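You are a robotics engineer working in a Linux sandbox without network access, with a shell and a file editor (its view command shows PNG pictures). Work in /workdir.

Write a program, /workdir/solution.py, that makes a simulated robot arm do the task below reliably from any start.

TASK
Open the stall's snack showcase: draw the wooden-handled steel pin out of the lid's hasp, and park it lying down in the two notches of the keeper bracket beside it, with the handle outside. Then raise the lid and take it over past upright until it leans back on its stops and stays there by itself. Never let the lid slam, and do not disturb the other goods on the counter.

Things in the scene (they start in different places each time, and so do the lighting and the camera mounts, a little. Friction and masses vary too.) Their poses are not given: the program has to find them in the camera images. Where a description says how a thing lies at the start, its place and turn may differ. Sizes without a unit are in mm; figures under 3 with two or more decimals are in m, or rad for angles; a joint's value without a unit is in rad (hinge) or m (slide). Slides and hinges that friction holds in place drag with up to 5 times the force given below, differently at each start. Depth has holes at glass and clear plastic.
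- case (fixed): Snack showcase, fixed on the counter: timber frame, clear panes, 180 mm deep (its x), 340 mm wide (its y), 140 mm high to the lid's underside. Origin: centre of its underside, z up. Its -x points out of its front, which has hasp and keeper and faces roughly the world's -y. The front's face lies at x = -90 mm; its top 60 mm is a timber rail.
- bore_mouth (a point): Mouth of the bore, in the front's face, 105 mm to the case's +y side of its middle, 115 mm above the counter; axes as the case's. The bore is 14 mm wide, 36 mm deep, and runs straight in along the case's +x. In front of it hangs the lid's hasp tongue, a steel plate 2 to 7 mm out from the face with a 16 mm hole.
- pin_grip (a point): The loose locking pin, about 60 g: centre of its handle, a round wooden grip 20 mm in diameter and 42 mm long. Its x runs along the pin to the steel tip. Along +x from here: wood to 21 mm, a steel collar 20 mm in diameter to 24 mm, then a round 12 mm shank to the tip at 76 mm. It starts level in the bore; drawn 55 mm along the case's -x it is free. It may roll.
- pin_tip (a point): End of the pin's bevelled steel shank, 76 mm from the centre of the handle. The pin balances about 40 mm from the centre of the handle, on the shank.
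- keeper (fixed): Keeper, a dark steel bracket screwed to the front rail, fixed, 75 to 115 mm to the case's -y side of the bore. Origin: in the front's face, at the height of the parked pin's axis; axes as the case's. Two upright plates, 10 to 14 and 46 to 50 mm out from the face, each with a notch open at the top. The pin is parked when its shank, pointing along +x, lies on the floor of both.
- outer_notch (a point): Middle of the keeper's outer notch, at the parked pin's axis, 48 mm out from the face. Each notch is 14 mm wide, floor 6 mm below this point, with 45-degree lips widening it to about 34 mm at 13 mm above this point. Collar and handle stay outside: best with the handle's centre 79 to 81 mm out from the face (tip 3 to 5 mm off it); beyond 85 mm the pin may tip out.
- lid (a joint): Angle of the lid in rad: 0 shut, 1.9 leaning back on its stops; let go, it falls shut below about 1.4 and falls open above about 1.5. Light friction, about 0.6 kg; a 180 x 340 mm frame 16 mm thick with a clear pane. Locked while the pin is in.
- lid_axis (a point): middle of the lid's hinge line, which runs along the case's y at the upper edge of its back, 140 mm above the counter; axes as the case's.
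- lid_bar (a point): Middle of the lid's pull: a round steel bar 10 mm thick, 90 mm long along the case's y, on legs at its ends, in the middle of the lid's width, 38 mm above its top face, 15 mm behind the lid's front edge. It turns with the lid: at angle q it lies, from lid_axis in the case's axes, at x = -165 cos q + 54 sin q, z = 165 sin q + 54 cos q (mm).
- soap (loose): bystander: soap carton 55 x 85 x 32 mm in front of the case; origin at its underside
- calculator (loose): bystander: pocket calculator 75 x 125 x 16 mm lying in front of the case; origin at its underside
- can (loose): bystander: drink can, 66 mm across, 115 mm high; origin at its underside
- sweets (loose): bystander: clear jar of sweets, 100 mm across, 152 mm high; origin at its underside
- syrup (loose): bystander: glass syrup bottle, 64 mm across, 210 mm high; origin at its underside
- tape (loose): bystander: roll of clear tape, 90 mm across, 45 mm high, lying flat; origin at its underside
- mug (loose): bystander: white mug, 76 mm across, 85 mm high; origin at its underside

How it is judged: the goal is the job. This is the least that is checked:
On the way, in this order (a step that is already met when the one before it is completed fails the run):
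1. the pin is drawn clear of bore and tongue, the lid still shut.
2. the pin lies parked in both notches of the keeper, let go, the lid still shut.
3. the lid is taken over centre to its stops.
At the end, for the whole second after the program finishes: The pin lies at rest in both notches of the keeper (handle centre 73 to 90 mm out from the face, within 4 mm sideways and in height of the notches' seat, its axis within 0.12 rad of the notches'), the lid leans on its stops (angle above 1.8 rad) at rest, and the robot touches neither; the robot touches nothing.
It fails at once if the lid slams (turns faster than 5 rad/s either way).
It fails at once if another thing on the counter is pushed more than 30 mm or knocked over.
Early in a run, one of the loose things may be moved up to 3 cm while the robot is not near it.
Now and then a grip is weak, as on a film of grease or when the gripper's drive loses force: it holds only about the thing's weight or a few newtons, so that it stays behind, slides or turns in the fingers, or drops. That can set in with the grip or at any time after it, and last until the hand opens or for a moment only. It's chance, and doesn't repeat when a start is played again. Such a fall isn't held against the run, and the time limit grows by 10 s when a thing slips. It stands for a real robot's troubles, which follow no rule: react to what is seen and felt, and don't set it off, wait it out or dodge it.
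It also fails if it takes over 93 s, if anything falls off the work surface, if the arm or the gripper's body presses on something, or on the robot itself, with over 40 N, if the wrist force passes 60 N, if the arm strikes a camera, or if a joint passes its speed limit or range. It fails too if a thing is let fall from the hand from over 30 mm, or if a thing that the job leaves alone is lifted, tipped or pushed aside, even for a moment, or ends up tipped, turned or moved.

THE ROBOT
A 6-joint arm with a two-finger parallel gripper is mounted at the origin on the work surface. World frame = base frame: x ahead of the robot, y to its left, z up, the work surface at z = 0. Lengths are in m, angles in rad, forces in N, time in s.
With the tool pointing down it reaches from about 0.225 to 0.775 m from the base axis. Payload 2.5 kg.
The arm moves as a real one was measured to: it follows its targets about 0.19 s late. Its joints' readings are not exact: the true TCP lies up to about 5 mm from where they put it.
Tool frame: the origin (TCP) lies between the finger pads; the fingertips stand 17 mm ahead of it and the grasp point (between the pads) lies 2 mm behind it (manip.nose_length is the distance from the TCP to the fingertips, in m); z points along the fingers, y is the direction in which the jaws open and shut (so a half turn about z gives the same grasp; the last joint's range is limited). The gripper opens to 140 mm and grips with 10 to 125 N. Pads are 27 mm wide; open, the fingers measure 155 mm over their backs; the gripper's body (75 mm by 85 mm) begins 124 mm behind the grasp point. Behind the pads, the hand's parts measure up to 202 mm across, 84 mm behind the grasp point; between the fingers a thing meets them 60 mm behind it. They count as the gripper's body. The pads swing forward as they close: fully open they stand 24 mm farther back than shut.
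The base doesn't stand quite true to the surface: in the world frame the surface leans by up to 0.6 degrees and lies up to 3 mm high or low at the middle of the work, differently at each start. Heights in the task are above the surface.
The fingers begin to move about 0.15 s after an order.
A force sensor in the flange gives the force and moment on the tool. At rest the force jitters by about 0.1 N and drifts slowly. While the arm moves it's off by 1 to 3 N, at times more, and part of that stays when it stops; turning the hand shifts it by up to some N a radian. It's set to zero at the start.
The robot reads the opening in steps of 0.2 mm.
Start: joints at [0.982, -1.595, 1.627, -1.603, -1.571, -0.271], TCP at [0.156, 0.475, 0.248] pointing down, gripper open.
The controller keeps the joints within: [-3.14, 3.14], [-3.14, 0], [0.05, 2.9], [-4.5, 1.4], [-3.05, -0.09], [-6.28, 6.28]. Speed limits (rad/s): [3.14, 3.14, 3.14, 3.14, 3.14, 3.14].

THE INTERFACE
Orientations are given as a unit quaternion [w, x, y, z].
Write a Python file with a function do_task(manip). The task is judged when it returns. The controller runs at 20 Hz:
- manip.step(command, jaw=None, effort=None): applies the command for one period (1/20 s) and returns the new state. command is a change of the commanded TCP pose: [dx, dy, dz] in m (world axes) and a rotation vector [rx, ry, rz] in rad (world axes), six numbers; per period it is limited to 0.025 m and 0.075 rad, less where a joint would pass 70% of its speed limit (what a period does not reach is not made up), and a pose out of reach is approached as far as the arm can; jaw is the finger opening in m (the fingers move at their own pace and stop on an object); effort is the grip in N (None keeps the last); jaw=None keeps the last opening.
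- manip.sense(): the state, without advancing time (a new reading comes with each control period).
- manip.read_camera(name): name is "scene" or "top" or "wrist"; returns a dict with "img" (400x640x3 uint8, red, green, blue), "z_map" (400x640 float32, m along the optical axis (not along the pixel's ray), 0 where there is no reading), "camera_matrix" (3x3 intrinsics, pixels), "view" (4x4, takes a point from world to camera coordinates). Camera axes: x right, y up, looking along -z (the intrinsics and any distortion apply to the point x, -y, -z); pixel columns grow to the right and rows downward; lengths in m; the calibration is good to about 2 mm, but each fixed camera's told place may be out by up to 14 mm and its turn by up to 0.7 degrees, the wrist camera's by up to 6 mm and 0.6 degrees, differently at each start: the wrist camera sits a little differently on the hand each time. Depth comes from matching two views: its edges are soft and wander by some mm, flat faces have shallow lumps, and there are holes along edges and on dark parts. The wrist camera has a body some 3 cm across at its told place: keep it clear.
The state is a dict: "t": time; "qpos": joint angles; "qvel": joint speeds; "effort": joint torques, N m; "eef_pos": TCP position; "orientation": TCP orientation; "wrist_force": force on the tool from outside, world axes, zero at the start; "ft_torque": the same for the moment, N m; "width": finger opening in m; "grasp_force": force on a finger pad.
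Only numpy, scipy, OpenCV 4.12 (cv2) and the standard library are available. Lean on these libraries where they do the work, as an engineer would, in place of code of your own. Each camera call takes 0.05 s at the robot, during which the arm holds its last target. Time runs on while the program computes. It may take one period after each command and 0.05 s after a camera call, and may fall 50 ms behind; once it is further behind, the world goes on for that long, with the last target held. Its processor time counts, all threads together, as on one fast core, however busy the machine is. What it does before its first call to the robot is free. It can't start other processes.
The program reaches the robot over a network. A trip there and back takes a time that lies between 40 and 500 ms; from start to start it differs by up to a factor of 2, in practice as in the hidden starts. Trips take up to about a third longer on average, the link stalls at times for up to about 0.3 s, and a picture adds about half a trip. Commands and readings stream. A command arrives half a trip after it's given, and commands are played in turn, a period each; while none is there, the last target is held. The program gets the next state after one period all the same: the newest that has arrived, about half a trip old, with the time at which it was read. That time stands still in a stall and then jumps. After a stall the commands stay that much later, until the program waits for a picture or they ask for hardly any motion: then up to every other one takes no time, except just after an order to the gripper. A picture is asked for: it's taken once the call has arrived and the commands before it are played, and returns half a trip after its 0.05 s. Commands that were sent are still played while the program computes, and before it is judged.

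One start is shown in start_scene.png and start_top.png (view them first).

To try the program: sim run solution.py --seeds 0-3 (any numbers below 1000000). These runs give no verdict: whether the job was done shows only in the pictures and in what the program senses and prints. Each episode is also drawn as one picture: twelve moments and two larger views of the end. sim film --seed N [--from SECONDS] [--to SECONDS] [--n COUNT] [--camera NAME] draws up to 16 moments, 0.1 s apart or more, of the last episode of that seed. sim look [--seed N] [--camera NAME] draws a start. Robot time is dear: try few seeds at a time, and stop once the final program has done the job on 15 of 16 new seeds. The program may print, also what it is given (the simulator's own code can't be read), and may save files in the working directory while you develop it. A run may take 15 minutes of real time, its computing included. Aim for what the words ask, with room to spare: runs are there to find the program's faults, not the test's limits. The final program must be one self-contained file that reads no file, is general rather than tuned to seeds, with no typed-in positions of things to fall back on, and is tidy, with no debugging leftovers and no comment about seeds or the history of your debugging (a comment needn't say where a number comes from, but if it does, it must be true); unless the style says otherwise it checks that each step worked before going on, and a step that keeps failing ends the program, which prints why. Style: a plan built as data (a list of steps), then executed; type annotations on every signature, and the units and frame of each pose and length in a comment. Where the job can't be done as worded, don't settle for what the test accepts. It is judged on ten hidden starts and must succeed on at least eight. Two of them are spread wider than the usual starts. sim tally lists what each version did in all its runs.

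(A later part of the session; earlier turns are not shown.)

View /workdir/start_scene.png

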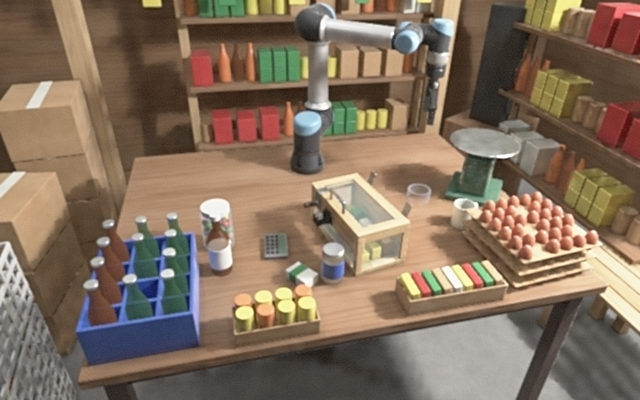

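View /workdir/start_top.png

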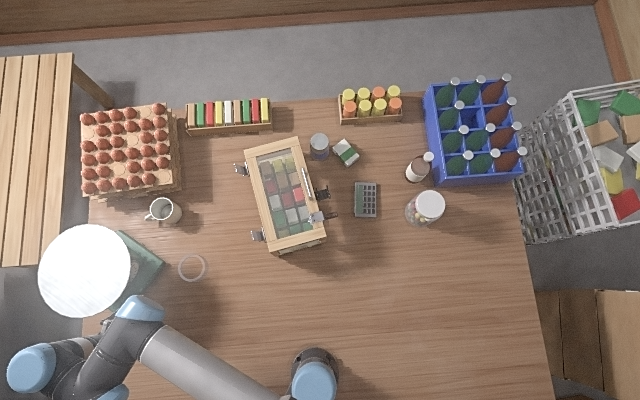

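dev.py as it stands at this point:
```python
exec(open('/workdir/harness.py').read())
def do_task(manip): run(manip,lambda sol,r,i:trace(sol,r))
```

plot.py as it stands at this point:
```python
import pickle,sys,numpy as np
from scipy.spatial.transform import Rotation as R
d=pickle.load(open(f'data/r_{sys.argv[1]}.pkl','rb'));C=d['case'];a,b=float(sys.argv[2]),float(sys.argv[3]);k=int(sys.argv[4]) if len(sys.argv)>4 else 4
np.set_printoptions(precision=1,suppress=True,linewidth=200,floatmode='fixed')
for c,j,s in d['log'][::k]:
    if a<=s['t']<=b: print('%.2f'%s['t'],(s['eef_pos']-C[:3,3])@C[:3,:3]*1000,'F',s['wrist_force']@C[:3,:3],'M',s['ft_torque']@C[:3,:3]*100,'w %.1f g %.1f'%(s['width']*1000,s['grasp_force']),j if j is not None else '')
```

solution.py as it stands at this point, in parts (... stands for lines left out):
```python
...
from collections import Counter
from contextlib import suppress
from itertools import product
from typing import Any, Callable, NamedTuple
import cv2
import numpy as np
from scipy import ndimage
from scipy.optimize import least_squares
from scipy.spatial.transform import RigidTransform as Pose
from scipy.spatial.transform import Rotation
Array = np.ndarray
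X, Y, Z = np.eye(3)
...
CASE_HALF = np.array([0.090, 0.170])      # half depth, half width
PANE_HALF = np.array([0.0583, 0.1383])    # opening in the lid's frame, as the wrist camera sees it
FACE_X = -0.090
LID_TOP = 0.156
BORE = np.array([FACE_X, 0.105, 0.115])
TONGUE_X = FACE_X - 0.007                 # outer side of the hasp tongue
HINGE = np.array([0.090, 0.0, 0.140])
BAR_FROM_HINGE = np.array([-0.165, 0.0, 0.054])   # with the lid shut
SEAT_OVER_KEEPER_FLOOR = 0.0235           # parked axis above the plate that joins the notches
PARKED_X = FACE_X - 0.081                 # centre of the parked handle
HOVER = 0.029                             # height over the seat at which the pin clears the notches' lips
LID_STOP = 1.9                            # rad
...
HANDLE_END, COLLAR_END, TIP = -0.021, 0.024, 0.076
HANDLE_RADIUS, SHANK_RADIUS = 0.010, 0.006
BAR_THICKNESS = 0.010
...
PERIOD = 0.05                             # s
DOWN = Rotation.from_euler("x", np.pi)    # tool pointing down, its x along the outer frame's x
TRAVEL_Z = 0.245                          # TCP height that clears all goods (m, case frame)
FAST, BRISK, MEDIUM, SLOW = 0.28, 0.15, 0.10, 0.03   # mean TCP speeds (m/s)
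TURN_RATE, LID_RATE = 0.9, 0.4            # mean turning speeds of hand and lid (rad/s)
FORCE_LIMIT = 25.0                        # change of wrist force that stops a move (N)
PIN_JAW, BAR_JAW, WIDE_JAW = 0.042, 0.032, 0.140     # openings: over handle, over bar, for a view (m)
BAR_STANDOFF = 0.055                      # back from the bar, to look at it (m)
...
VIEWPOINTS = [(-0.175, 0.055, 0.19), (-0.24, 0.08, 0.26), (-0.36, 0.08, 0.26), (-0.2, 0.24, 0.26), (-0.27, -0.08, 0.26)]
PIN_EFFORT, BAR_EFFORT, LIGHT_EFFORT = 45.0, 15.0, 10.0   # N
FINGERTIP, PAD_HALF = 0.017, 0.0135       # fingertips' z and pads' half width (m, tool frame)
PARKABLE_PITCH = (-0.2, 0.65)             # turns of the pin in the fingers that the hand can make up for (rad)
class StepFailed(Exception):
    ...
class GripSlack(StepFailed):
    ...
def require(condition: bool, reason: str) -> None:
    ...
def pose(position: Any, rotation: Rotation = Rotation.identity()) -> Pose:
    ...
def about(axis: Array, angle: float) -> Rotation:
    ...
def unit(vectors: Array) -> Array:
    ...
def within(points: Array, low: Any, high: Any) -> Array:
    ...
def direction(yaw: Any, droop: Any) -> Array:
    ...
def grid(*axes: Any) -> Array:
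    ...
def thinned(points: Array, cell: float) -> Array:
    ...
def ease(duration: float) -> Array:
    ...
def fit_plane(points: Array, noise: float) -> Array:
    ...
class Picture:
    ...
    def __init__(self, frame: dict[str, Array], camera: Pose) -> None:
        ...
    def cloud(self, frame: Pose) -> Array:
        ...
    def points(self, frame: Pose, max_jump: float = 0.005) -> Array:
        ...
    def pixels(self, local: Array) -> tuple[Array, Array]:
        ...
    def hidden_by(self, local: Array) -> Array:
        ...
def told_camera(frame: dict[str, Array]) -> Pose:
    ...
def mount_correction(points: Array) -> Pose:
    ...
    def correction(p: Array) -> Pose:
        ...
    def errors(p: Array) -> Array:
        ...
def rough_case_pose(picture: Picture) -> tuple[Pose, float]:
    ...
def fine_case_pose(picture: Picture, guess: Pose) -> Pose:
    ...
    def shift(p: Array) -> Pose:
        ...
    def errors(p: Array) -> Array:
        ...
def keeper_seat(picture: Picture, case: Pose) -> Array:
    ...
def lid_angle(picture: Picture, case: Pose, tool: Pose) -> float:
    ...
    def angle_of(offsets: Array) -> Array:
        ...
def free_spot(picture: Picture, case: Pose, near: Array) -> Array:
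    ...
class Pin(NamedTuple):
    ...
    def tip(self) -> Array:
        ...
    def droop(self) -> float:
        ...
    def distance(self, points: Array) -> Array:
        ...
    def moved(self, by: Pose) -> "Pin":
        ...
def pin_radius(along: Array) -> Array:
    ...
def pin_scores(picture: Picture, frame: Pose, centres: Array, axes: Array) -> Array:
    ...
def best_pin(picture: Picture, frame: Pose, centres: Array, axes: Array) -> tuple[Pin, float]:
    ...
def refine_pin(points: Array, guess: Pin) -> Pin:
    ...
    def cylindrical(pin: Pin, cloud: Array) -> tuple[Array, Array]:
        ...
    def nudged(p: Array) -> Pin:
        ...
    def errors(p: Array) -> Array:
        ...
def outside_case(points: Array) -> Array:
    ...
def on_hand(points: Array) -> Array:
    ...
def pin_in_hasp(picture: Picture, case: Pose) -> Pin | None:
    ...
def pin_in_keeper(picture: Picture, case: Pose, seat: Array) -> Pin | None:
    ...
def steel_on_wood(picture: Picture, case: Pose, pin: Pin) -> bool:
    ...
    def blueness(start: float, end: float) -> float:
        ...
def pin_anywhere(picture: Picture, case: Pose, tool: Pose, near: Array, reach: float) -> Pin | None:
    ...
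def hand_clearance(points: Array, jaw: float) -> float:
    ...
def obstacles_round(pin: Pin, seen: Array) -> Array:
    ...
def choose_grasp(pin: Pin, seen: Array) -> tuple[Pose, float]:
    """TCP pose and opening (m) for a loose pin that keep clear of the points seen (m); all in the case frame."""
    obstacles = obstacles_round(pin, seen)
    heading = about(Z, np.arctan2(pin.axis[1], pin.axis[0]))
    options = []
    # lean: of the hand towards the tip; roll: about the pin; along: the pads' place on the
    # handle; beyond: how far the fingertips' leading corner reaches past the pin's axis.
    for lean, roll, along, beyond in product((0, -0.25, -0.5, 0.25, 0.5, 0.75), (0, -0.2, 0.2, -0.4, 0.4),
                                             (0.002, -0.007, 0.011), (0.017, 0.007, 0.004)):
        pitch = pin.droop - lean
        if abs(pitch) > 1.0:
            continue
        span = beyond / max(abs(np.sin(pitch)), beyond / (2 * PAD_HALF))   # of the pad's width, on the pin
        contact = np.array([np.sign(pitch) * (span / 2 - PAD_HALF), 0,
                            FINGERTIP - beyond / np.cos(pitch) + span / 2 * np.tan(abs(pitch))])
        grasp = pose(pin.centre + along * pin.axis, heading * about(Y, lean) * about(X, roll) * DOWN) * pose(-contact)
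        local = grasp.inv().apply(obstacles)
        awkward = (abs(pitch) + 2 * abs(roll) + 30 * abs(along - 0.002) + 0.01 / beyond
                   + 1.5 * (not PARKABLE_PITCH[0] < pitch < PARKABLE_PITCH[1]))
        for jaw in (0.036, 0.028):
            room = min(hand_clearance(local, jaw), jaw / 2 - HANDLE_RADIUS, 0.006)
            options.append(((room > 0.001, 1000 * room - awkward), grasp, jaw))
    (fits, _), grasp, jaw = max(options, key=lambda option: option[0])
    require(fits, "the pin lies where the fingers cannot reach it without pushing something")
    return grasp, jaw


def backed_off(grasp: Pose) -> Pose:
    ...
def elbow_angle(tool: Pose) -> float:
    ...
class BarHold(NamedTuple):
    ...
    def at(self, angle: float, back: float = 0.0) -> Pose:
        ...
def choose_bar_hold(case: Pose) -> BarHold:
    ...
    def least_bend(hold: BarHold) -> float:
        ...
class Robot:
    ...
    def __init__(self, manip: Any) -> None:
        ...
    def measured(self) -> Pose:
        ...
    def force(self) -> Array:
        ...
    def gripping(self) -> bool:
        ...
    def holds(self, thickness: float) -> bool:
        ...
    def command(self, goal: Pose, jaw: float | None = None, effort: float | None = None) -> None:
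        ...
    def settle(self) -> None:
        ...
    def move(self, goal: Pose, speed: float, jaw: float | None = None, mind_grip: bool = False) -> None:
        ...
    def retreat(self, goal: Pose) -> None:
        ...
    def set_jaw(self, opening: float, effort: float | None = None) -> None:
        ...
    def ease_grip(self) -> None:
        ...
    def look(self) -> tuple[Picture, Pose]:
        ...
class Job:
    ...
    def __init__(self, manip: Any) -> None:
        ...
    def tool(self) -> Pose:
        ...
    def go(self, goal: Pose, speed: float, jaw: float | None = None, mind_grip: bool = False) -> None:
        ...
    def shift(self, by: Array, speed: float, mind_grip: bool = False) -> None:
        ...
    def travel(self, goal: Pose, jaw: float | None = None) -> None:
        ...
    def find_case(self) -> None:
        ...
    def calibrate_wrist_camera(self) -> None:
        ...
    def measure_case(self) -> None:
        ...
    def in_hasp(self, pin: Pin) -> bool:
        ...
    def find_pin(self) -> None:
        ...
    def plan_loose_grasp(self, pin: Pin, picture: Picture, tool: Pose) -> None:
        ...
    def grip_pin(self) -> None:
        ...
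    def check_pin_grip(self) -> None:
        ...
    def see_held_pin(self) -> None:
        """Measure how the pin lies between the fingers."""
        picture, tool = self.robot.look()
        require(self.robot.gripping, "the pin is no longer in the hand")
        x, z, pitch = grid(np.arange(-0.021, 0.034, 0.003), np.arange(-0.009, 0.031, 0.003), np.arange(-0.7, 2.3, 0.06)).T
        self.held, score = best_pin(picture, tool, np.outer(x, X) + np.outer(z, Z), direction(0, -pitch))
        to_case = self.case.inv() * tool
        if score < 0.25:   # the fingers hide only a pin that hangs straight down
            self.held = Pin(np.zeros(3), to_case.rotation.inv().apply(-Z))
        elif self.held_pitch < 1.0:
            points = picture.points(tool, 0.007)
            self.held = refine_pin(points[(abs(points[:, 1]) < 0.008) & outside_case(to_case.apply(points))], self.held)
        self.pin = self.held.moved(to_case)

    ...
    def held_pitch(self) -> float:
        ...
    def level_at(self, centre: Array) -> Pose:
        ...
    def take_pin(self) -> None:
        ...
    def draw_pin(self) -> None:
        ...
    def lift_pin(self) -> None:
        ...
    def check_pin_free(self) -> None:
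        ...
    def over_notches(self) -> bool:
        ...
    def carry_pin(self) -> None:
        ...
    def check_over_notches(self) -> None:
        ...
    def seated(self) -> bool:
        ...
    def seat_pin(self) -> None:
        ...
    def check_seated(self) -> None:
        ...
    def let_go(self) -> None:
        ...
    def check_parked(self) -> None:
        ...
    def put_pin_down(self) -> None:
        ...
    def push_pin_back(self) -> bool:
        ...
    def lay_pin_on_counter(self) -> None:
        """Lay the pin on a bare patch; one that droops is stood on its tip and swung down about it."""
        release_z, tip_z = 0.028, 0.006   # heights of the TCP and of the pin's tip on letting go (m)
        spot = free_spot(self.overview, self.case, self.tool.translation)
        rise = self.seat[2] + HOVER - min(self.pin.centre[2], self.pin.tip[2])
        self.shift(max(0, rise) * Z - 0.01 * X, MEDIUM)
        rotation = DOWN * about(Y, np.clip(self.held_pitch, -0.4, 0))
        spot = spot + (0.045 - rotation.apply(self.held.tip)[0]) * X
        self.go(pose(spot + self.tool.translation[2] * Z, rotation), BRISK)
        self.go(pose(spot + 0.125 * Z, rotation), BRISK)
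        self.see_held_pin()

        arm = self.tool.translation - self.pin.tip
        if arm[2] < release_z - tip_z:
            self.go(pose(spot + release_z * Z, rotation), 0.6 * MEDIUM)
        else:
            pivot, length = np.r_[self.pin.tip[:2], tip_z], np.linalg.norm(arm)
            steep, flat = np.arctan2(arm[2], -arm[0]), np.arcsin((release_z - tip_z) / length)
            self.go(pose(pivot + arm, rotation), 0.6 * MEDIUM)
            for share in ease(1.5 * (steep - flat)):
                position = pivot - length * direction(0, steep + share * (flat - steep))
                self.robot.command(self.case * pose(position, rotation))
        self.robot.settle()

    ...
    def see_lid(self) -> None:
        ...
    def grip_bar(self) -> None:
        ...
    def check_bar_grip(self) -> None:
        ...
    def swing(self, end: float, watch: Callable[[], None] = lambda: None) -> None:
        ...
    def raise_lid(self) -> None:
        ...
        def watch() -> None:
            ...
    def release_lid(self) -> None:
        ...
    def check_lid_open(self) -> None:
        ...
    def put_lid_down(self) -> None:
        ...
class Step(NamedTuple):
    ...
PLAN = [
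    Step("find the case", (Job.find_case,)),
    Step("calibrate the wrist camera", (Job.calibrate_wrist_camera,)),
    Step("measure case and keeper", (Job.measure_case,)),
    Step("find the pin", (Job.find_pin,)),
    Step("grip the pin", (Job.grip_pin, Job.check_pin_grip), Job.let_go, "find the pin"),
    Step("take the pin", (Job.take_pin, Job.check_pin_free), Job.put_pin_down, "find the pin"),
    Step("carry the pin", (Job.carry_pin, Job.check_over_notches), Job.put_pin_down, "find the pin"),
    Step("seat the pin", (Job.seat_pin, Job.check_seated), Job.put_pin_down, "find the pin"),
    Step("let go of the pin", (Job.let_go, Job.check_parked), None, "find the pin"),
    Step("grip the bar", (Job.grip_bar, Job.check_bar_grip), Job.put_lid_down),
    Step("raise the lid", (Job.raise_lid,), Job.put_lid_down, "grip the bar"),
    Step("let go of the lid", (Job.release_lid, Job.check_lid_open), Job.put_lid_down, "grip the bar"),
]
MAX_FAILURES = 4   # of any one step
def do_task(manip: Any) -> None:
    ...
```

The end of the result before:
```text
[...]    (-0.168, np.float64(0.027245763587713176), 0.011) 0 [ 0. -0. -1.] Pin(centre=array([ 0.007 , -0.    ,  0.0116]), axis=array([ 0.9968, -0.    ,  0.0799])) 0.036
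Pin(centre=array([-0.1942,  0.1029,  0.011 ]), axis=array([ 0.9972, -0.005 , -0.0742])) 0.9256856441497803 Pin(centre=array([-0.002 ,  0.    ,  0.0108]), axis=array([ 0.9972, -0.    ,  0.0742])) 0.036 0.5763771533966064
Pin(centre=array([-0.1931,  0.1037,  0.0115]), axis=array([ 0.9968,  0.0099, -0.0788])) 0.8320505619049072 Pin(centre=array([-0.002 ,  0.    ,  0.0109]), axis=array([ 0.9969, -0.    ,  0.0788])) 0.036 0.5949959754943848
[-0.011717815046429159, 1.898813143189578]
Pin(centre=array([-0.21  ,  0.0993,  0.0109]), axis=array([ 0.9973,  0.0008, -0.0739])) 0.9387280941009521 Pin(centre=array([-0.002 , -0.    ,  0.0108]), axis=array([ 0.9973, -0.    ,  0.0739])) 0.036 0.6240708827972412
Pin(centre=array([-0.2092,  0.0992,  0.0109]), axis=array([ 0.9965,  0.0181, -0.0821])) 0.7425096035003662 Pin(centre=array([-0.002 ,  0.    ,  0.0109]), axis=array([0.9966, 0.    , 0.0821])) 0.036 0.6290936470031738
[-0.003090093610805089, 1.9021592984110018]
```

```bash
cd /workdir; python3 - <<'E'
s=open('solution.py').read()
def rep(a,b):
    global s
    assert s.count(a)==1,(a,s.count(a)); s=s.replace(a,b)
rep("""        grasp = pose(pin.centre + along * pin.axis, heading * about(Y, lean) * about(X, roll) * DOWN) * pose(-contact)
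""","""        rotation = about(pin.axis, roll) * heading * about(Y, lean) * DOWN
        grasp = pose(pin.centre + along * pin.axis, rotation) * pose(-contact)
""")
rep("""        x, z, pitch = grid(np.arange(-0.021, 0.034, 0.003), np.arange(-0.009, 0.031, 0.003), np.arange(-0.7, 2.3, 0.06)).T
""","""        x, z, pitch = grid(np.arange(-0.021, 0.034, 0.003), np.arange(-0.009, 0.031, 0.003),
                           np.arange(-1.02, 2.1, 0.06)).T
""")
rep("""            self.go(pose(spot + release_z * Z, rotation), 0.6 * MEDIUM)
""","""            handle_z = (self.pin.centre + HANDLE_END * self.pin.axis)[2] - HANDLE_RADIUS
            self.shift(-min(self.tool.translation[2] - release_z, handle_z - 0.003) * Z, 0.6 * MEDIUM)
""")
open('solution.py','w').write(s)
E
sim run dev.py --seeds 13-18 | grep -v "done: \(find the case\|calib\)"
```

```text
seed 13: ran (35.08 s, 0.69 s of it while the program computed)
  peaks (forces smoothed over 0.04 s; joint_speed as a share of its limit): {'wrist_N': 14.03, 'joint_speed': 0.35}
  printed:
      4.5 s  done: measure case and keeper
      5.8 s  done: find the pin
      8.8 s  done: grip the pin
       held [ 0.1669  0.1328 -0.0031] pitch -0.01 | pin [-187.8074  105.0451  114.1142] [ 1.     -0.0032  0.0071]
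     11.6 s  done: take the pin
       held [ 0.104  -0.1406  0.0558] pitch -0.01 | pin [-172.0723   28.5056  123.998 ] [ 1.     -0.0077  0.0007]
     14.6 s  done: carry the pin
       held [ 0.2918  0.1853 -0.0225] pitch -0.01 | pin [-170.813    27.9967  113.1788] [ 1.     -0.0006  0.0005]
       seat err [ 0.187  -0.3239  0.0803] True
       seat err [ 0.187  -0.3239  0.0803] True
     16.2 s  done: seat the pin
       seat err [ 0.1316 -0.2018 -0.7948] True
     18.5 s  done: let go of the pin
       lid -0.014 BarHold(shut=-0.9, open=0.15, sideways=0.4)
     25.4 s  done: grip the bar
     30.7 s  done: raise the lid
       lid 1.909 BarHold(shut=-0.9, open=0.15, sideways=0.4)
     33.6 s  done: let go of the lid
    The pin is parked and the lid leans on its stops.
    weak 1 [(25.2, 11.9, 1.0)]
    rec 9 fix [-0.9441 -4.1577  1.5715] [0.     0.     0.0637] case [0.62   0.1801 0.0059] [-0.0051 -0.0058  1.421 ] seat [-0.171   0.0283  0.1131]
seed 14: ran (35.88 s, 0.57 s of it while the program computed)
  peaks (forces smoothed over 0.04 s; joint_speed as a share of its limit): {'wrist_N': 11.72, 'joint_speed': 0.45}
  printed:
      4.9 s  done: measure case and keeper
      6.2 s  done: find the pin
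      9.1 s  done: grip the pin
       held [ 0.3355 -0.0876  0.6888] pitch -0.01 | pin [-187.6203  105.7567  113.6938] [ 0.9999 -0.0041  0.0105]
     11.9 s  done: take the pin
       held [ 0.9046 -0.0343  0.7237] pitch -0.01 | pin [-171.4178   12.8484  124.3879] [ 1.     -0.0038 -0.0018]
     15.0 s  done: carry the pin
       held [ 0.7421 -0.035   0.6806] pitch -0.01 | pin [-171.1614   12.7669  113.5116] [ 1.     -0.0047 -0.0021]
       seat err [-0.1614  0.0012  0.042 ] True
       seat err [-0.1614  0.0012  0.042 ] True
     16.7 s  done: seat the pin
       seat err [-0.363  -0.0216 -0.8568] True
     19.1 s  done: let go of the pin
       lid -0.009 BarHold(shut=-0.9, open=0.15, sideways=0.0)
     25.7 s  done: grip the bar
     31.1 s  done: raise the lid
       lid 1.907 BarHold(shut=-0.9, open=0.15, sideways=0.0)
     34.3 s  done: let go of the lid
    The pin is parked and the lid leans on its stops.
    weak 0 []
    rec 10 fix [ 1.1441 -2.2205 -0.1512] [-0.     0.     0.097] case [0.5506 0.0674 0.0044] [-0.0052  0.0082  1.7503] seat [-0.171   0.0128  0.1135]
seed 15: ran (37.85 s, 0.58 s of it while the program computed)
  peaks (forces smoothed over 0.04 s; joint_speed as a share of its limit): {'wrist_N': 22.61, 'joint_speed': 0.42}
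  printed:
      5.4 s  done: measure case and keeper
      6.9 s  done: find the pin
     10.1 s  done: grip the pin
       held [ 1.6627 -0.2402  0.906 ] pitch 0.06 | pin [-186.3129  105.517   112.9698] [ 0.998   0.0015 -0.0626]
     13.1 s  done: take the pin
       held [ 1.7813 -0.2491  0.9223] pitch 0.06 | pin [-171.8739   -3.0929  124.1849] [ 1.     -0.0003 -0.0018]
     16.5 s  done: carry the pin
       held [ 1.7718 -0.2898  0.9801] pitch 0.06 | pin [-171.0057   -3.338   113.1751] [ 1.      0.002  -0.0003]
       seat err [-0.0057  0.0417 -0.0602] True
       seat err [-0.0057  0.0417 -0.0602] True
     18.4 s  done: seat the pin
       seat err [-0.9209  0.1695 -1.2311] True
     20.9 s  done: let go of the pin
       lid 0.001 BarHold(shut=-0.9, open=0.15, sideways=0.0)
     27.7 s  done: grip the bar
     32.9 s  done: raise the lid
       lid 1.892 BarHold(shut=-0.9, open=0.15, sideways=0.0)
     36.2 s  done: let go of the lid
    The pin is parked and the lid leans on its stops.
    weak 0 []
    rec 8 fix [-2.413   4.4192  2.783 ] [0.     0.     0.0604] case [ 0.5537 -0.0456  0.    ] [-0.0014  0.0076  1.3028] seat [-0.171  -0.0034  0.1132]
seed 16: ran (34.62 s, 0.6 s of it while the program computed)
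  peaks (forces smoothed over 0.04 s; joint_speed as a share of its limit): {'wrist_N': 15.59, 'joint_speed': 0.44}
  printed:
      4.9 s  done: measure case and keeper
      6.3 s  done: find the pin
      9.2 s  done: grip the pin
       held [ 0.5264 -0.0922 -0.4888] pitch -0.01 | pin [-187.4393  105.1918  114.3254] [ 0.9999 -0.0086  0.0119]
     12.0 s  done: take the pin
       held [-1.3596 -0.0822 -0.3503] pitch -0.01 | pin [-173.8806   -8.6291  124.0232] [ 1.     -0.0042 -0.0003]
     15.2 s  done: carry the pin
       held [ 0.4182  0.0482 -0.3809] pitch -0.01 | pin [-169.2264   -8.8806  113.1697] [ 1.     -0.0037  0.0006]
       seat err [ 1.7736 -0.1297  0.0043] True
       seat err [ 1.7736 -0.1297  0.0043] True
     16.7 s  done: seat the pin
       seat err [ 0.8586 -0.3082 -1.195 ] True
     18.8 s  done: let go of the pin
       lid -0.008 BarHold(shut=-0.9, open=0.15, sideways=0.0)
     25.1 s  done: grip the bar
     30.2 s  done: raise the lid
       lid 1.895 BarHold(shut=-0.9, open=0.15, sideways=0.0)
     33.2 s  done: let go of the lid
    The pin is parked and the lid leans on its stops.
    weak 0 []
    rec 11 fix [ 1.9132 -0.1283  2.1606] [0.   0.   0.01] case [ 0.5466 -0.0085  0.0058] [-0.0075  0.0151  1.4691] seat [-0.171  -0.0088  0.1132]
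seed 17: ran (35.37 s, 0.6 s of it while the program computed)
  peaks (forces smoothed over 0.04 s; joint_speed as a share of its limit): {'wrist_N': 12.2, 'joint_speed': 0.4}
  printed:
      4.7 s  done: measure case and keeper
      6.2 s  done: find the pin
      9.2 s  done: grip the pin
       held [1.2997 0.1953 0.1465] pitch -0.01 | pin [-186.6588  105.6546  113.8844] [ 1.     -0.0036  0.0082]
     12.0 s  done: take the pin
       held [1.1741 0.3231 0.2676] pitch -0.01 | pin [-172.122     6.3239  124.4638] [ 1.     -0.0023  0.0022]
     15.2 s  done: carry the pin
       held [1.2346 0.2477 0.1656] pitch -0.01 | pin [-170.9402    6.6848  113.7649] [ 1.     -0.0023  0.0001]
       seat err [0.0598 0.0773 0.1201] True
       seat err [0.0598 0.0773 0.1201] True
     16.9 s  done: seat the pin
       seat err [ 0.3695 -0.1826 -1.7589] True
     19.0 s  done: let go of the pin
       lid -0.016 BarHold(shut=-0.9, open=0.15, sideways=0.2)
     25.6 s  done: grip the bar
     30.9 s  done: raise the lid
       lid 1.901 BarHold(shut=-0.9, open=0.15, sideways=0.2)
     33.9 s  done: let go of the lid
    The pin is parked and the lid leans on its stops.
    weak 0 []
    rec 12 fix [-4.9698  0.1283  3.0271] [-0.      0.     -0.2078] case [0.6181 0.0635 0.0079] [-0.0114 -0.0023  1.4803] seat [-0.171   0.0066  0.1136]
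seed 18: ran (35.54 s, 0.35 s of it while the program computed)
  peaks (forces smoothed over 0.04 s; joint_speed as a share of its limit): {'wrist_N': 9.96, 'joint_speed': 0.37}
  printed:
      5.1 s  done: measure case and keeper
      6.5 s  done: find the pin
      9.3 s  done: grip the pin
       held [-0.5826  0.0567 -0.0181] pitch -0.01 | pin [-188.5594  105.0956  113.993 ] [ 1.     -0.0019  0.0097]
     12.2 s  done: take the pin
       held [-0.5729  0.2453  0.0523] pitch -0.01 | pin [-171.9876   12.6059  124.178 ] [1.     0.0031 0.0005]
     15.2 s  done: carry the pin
       held [-0.5883 -0.0341  0.1071] pitch -0.01 | pin [-171.017    13.0948  113.2328] [ 1.     -0.0017  0.001 ]
       seat err [-0.017   0.2803 -0.0468] True
       seat err [-0.017   0.2803 -0.0468] True
     16.8 s  done: seat the pin
       seat err [-0.666   0.007  -1.1195] True
     19.1 s  done: let go of the pin
       lid -0.010 BarHold(shut=-0.9, open=0.15, sideways=0.2)
     25.7 s  done: grip the bar
     30.9 s  done: raise the lid
       lid 1.902 BarHold(shut=-0.9, open=0.15, sideways=0.2)
     34.1 s  done: let go of the lid
    The pin is parked and the lid leans on its stops.
    weak 2 [(25.4, 11.9, 2.4), (25.4, 11.9, 2.4)]
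    rec 13 fix [ 2.2474 -1.9365  2.9174] [-0.      0.     -0.1902] case [ 0.6166 -0.0064  0.0073] [-0.0139  0.0009  1.323 ] seat [-0.171   0.0128  0.1133]
seed 13 drawn, picture: /workdir/pics/film_20_13.png
seed 14 drawn, picture: /workdir/pics/film_20_14.png
seed 15 drawn, picture: /workdir/pics/film_20_15.png
seed 16 drawn, picture: /workdir/pics/film_20_16.png
seed 17 drawn, picture: /workdir/pics/film_20_17.png
seed 18 drawn, picture: /workdir/pics/film_20_18.png
6 run
```

```bash
cd /workdir; python3 plot.py 8 9.5 13.2 3; echo; python3 plot.py 8 27 34 6; sim tally
```

View /workdir/pics/film_20_13.png

```bash
cd /workdir; cat -n solution.py | sed -n 1,420p
```

```bash
cd /workdir; cat -n solution.py | sed -n '421,$p'
```

```text
9.62 [-124.3  105.3  113.2] F [-0.0  0.2  0.8] M [-0.3 -1.7  1.3] w 42.0 g 0.0 
9.72 [-124.3  105.3  113.2] F [-0.1  0.3  0.7] M [-1.3 -1.5 -0.1] w 42.0 g 0.0 
9.91 [-124.3  105.1  113.3] F [ 0.1 -0.3  2.1] M [-12.2 -10.8  -1.4] w 17.3 g 46.9 
10.04 [-124.3  105.1  113.3] F [ 0.3 -0.3  2.0] M [-14.3  -9.8  -2.3] w 17.3 g 46.8 
10.20 [-124.3  105.2  113.2] F [ 0.3 -0.5  0.4] M [-20.1   0.4  -1.9] w 19.4 g 9.8 
10.36 [-124.4  105.2  113.2] F [ 0.0 -0.2  0.4] M [-21.1   1.7  -2.9] w 19.4 g 9.0 
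10.52 [-124.4  105.2  113.3] F [ 0.0 -0.6  0.7] M [-22.1   0.6  -2.1] w 19.4 g 9.0 
10.66 [-124.3  105.2  113.4] F [ 0.4 -0.3  0.5] M [-18.9  -2.3  -2.3] w 19.4 g 9.0 
10.81 [-124.3  105.2  113.8] F [ 0.5 -0.3  0.1] M [-12.2  -4.4  -2.2] w 19.4 g 9.0 
10.94 [-124.9  105.3  113.8] F [0.4 0.1 0.2] M [-7.1 -5.2 -1.2] w 19.4 g 8.9 
11.10 [-127.5  105.3  113.9] F [ 0.5  0.3 -0.1] M [-6.5 -5.6 -0.8] w 19.4 g 8.9 
11.26 [-132.2  105.2  113.9] F [ 0.6 -0.1  0.3] M [-6.7  1.4 -0.9] w 19.4 g 8.9 
11.42 [-137.1  105.2  113.9] F [ 0.5 -0.5 -0.1] M [-5.9 -5.3 -2.3] w 19.4 g 8.9 
11.55 [-143.3  105.2  113.9] F [ 1.3 -0.0  0.6] M [-7.7 -4.6 -1.7] w 19.4 g 8.9 
11.70 [-151.7  105.2  113.9] F [ 0.3 -0.0  0.3] M [-6.8 -3.2 -2.3] w 19.4 g 8.9 
11.83 [-159.6  105.3  113.9] F [ 0.5 -0.3  0.4] M [-3.3 -1.7 -2.4] w 19.4 g 8.9 
11.99 [-168.6  105.2  113.9] F [-0.5  0.9  0.3] M [-1.3  0.2  0.1] w 19.4 g 8.9 
12.14 [-176.2  105.2  113.9] F [-0.2  0.1 -0.4] M [-0.8  4.3  0.4] w 17.1 g 50.2 
12.27 [-181.2  105.3  113.8] F [ 0.4 -0.1 -0.3] M [-0.8  4.9  0.5] w 17.1 g 50.2 
12.43 [-185.6  105.3  113.9] F [0.4 0.0 0.3] M [-1.0  5.3 -0.9] w 17.1 g 50.2 
12.57 [-187.5  105.3  113.9] F [0.3 0.3 0.0] M [-1.3  4.1 -0.2] w 17.1 g 50.2 

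27.09 [-71.4   0.0 192.9] F [-1.9 -1.2  0.3] M [  2.1 147.9  -2.9] w 31.9 g 0.0 
27.35 [-71.4   0.0 192.9] F [-1.7 -1.4  0.6] M [  1.7 147.6  -3.1] w 28.0 g 0.0 
27.68 [-71.8   0.0 192.7] F [-5.9 -1.1 -1.6] M [ -8.4 275.1   7.9] w 8.9 g 18.6 
27.93 [-71.8   0.0 192.7] F [-5.6 -1.0 -1.3] M [ -8.1 276.7   8.2] w 8.9 g 18.6 
28.27 [-71.7   0.0 193.2] F [-5.9 -1.0 -2.2] M [ -7.1 294.8  10.6] w 8.9 g 18.6 
28.55 [-70.2   0.0 197.5] F [-6.5 -0.9 -2.3] M [ -5.0 312.5   9.4] w 8.9 g 18.6 
28.89 [-65.5   0.0 209.3] F [-9.6 -0.8 -2.0] M [  1.6 358.9  16.9] w 8.9 g 18.8 
29.18 [-58.3  -0.1 224.0] F [-15.3   0.4   2.0] M [ 30.0 399.7  42.1] w 8.9 g 19.2 
29.45 [-47.7  -0.1 240.5] F [-15.8  -0.1   3.9] M [ 40.9 379.4  46.8] w 8.9 g 19.4 
29.76 [-30.2  -0.2 260.8] F [-17.4   1.3   7.8] M [ 63.3 344.3  54.1] w 8.9 g 19.9 
30.09 [ -4.7  -0.4 281.8] F [-16.3   1.0  13.9] M [ 81.3 273.0  53.2] w 8.9 g 20.4 
30.37 [ 20.8  -0.6 296.0] F [-14.5   1.5  19.2] M [ 73.0 190.0  36.7] w 8.9 g 20.8 
30.69 [ 54.2  -0.7 307.1] F [-9.8 -0.6 20.8] M [23.2 82.2  6.0] w 8.9 g 20.9 
30.95 [ 81.2  -0.9 310.9] F [-6.3 -2.8 22.1] M [-46.0   6.7 -14.3] w 8.9 g 20.9 
31.27 [113.4  -1.0 309.9] F [-0.5 -5.4 19.3] M [-118.6  -80.1  -22.2] w 8.9 g 21.0 
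31.56 [138.0  -1.1 304.8] F [ 2.5 -7.2 18.9] M [-166.3 -141.7  -17.4] w 8.9 g 21.0 
31.88 [160.2  -1.2 296.9] F [ 4.6 -8.7 16.7] M [-224.4 -196.0   -2.6] w 8.9 g 21.0 
32.19 [176.1  -1.3 288.9] F [ 5.8 -9.9 15.8] M [-264.7 -233.5   12.0] w 8.9 g 21.0 
32.48 [185.2  -1.3 283.4] F [  7.4 -10.5  14.7] M [-285.6 -262.4   23.7] w 8.9 g 21.1 
32.75 [188.9  -1.3 281.0] F [  8.0 -11.0  14.3] M [-296.2 -270.2   28.6] w 8.9 g 21.1 
33.03 [189.4  -1.4 280.6] F [  8.3 -10.6  14.6] M [-300.9 -268.4   30.2] w 8.9 g 21.1 0.011098617646991858
33.38 [189.5  -1.4 280.6] F [  7.7 -11.2  13.1] M [-305.4 -267.4   31.3] w 9.1 g 19.2 0.020446
33.67 [189.6   0.0 277.9] F [ 1.3 -1.3 -0.8] M [  -5.4 -114.9   -6.5] w 14.8 g 0.8 0.029793382353008144
33.98 [192.1   0.0 276.1] F [-1.7 -0.9  0.5] M [  0.4 -33.5  -7.5] w 25.5 g 0.0 
version 1, probe0.py: 2 runs, on seeds 0-1; peak wrist force 0 N, highest fall 0 mm, largest shift of a thing to be left alone 0 mm
version 2, probe1.py: 2 runs, on seeds 2-3; peak wrist force 1 N, highest fall 0 mm, largest shift of a thing to be left alone 0 mm
version 3, dev.py: 2 runs, on seeds 4; peak wrist force 14 N, highest fall 0 mm, largest shift of a thing to be left alone 0 mm
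version 4, inj.py: 3 runs, on seeds 5-7; peak wrist force 18 N, highest fall 0 mm, largest shift of a thing to be left alone 0 mm
version 5, inj.py: 3 runs, on seeds 8-10; peak wrist force 18 N, highest fall 62 mm, largest shift of a thing to be left alone 0 mm
version 6, touch.py: 2 runs, on seeds 11-12; peak wrist force 25 N, highest fall 0 mm, largest shift of a thing to be left alone 0 mm
version 7, dev.py: 6 runs, on seeds 13-18; peak wrist force 23 N, highest fall 0 mm, largest shift of a thing to be left alone 0 mm
The program as it stands hasn't run.
```

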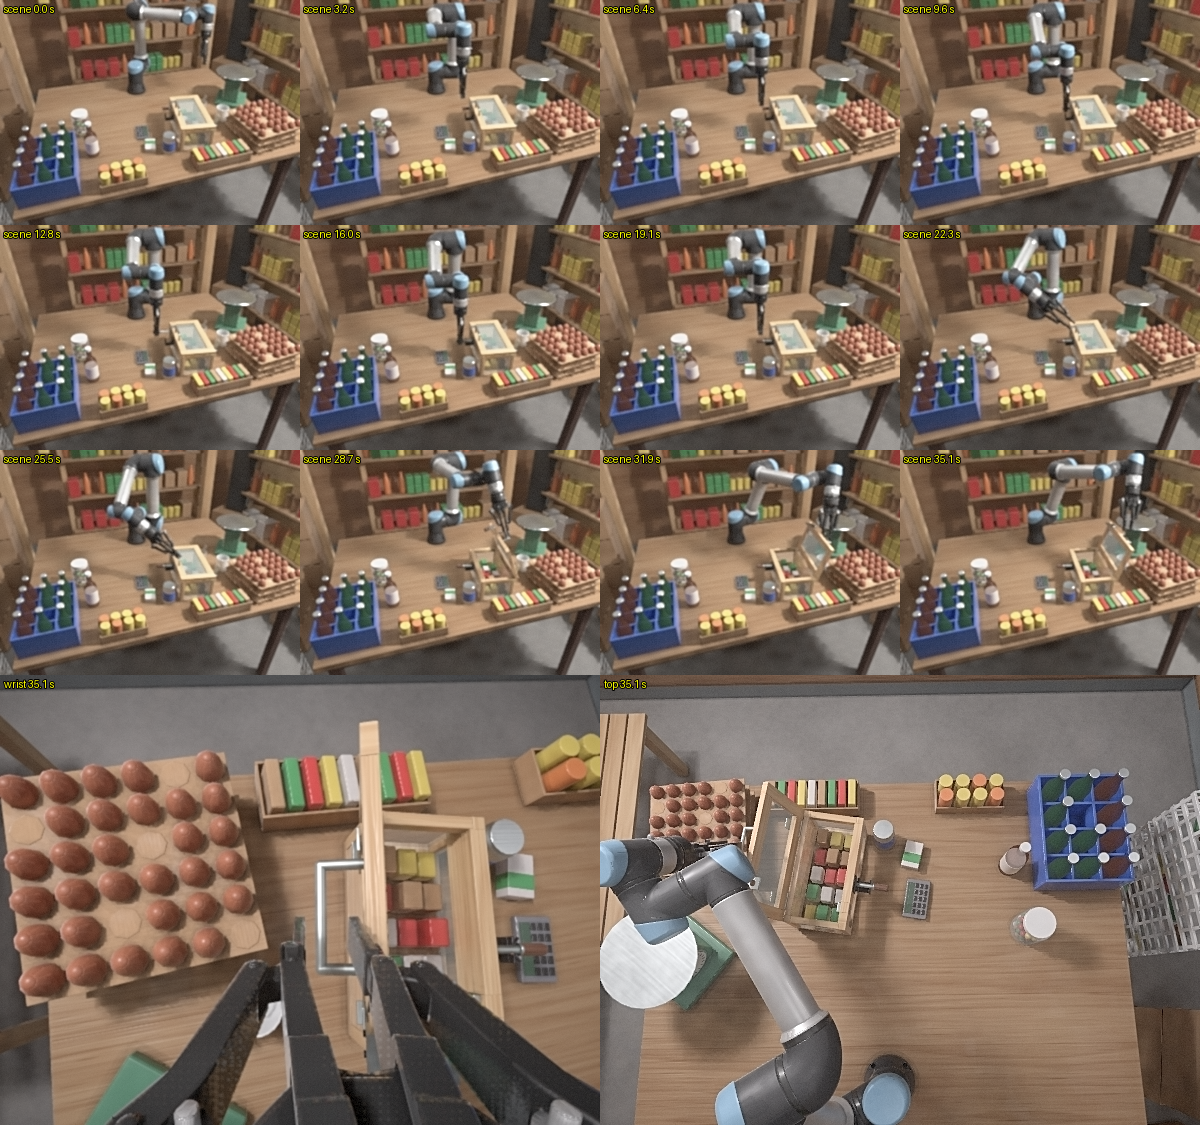

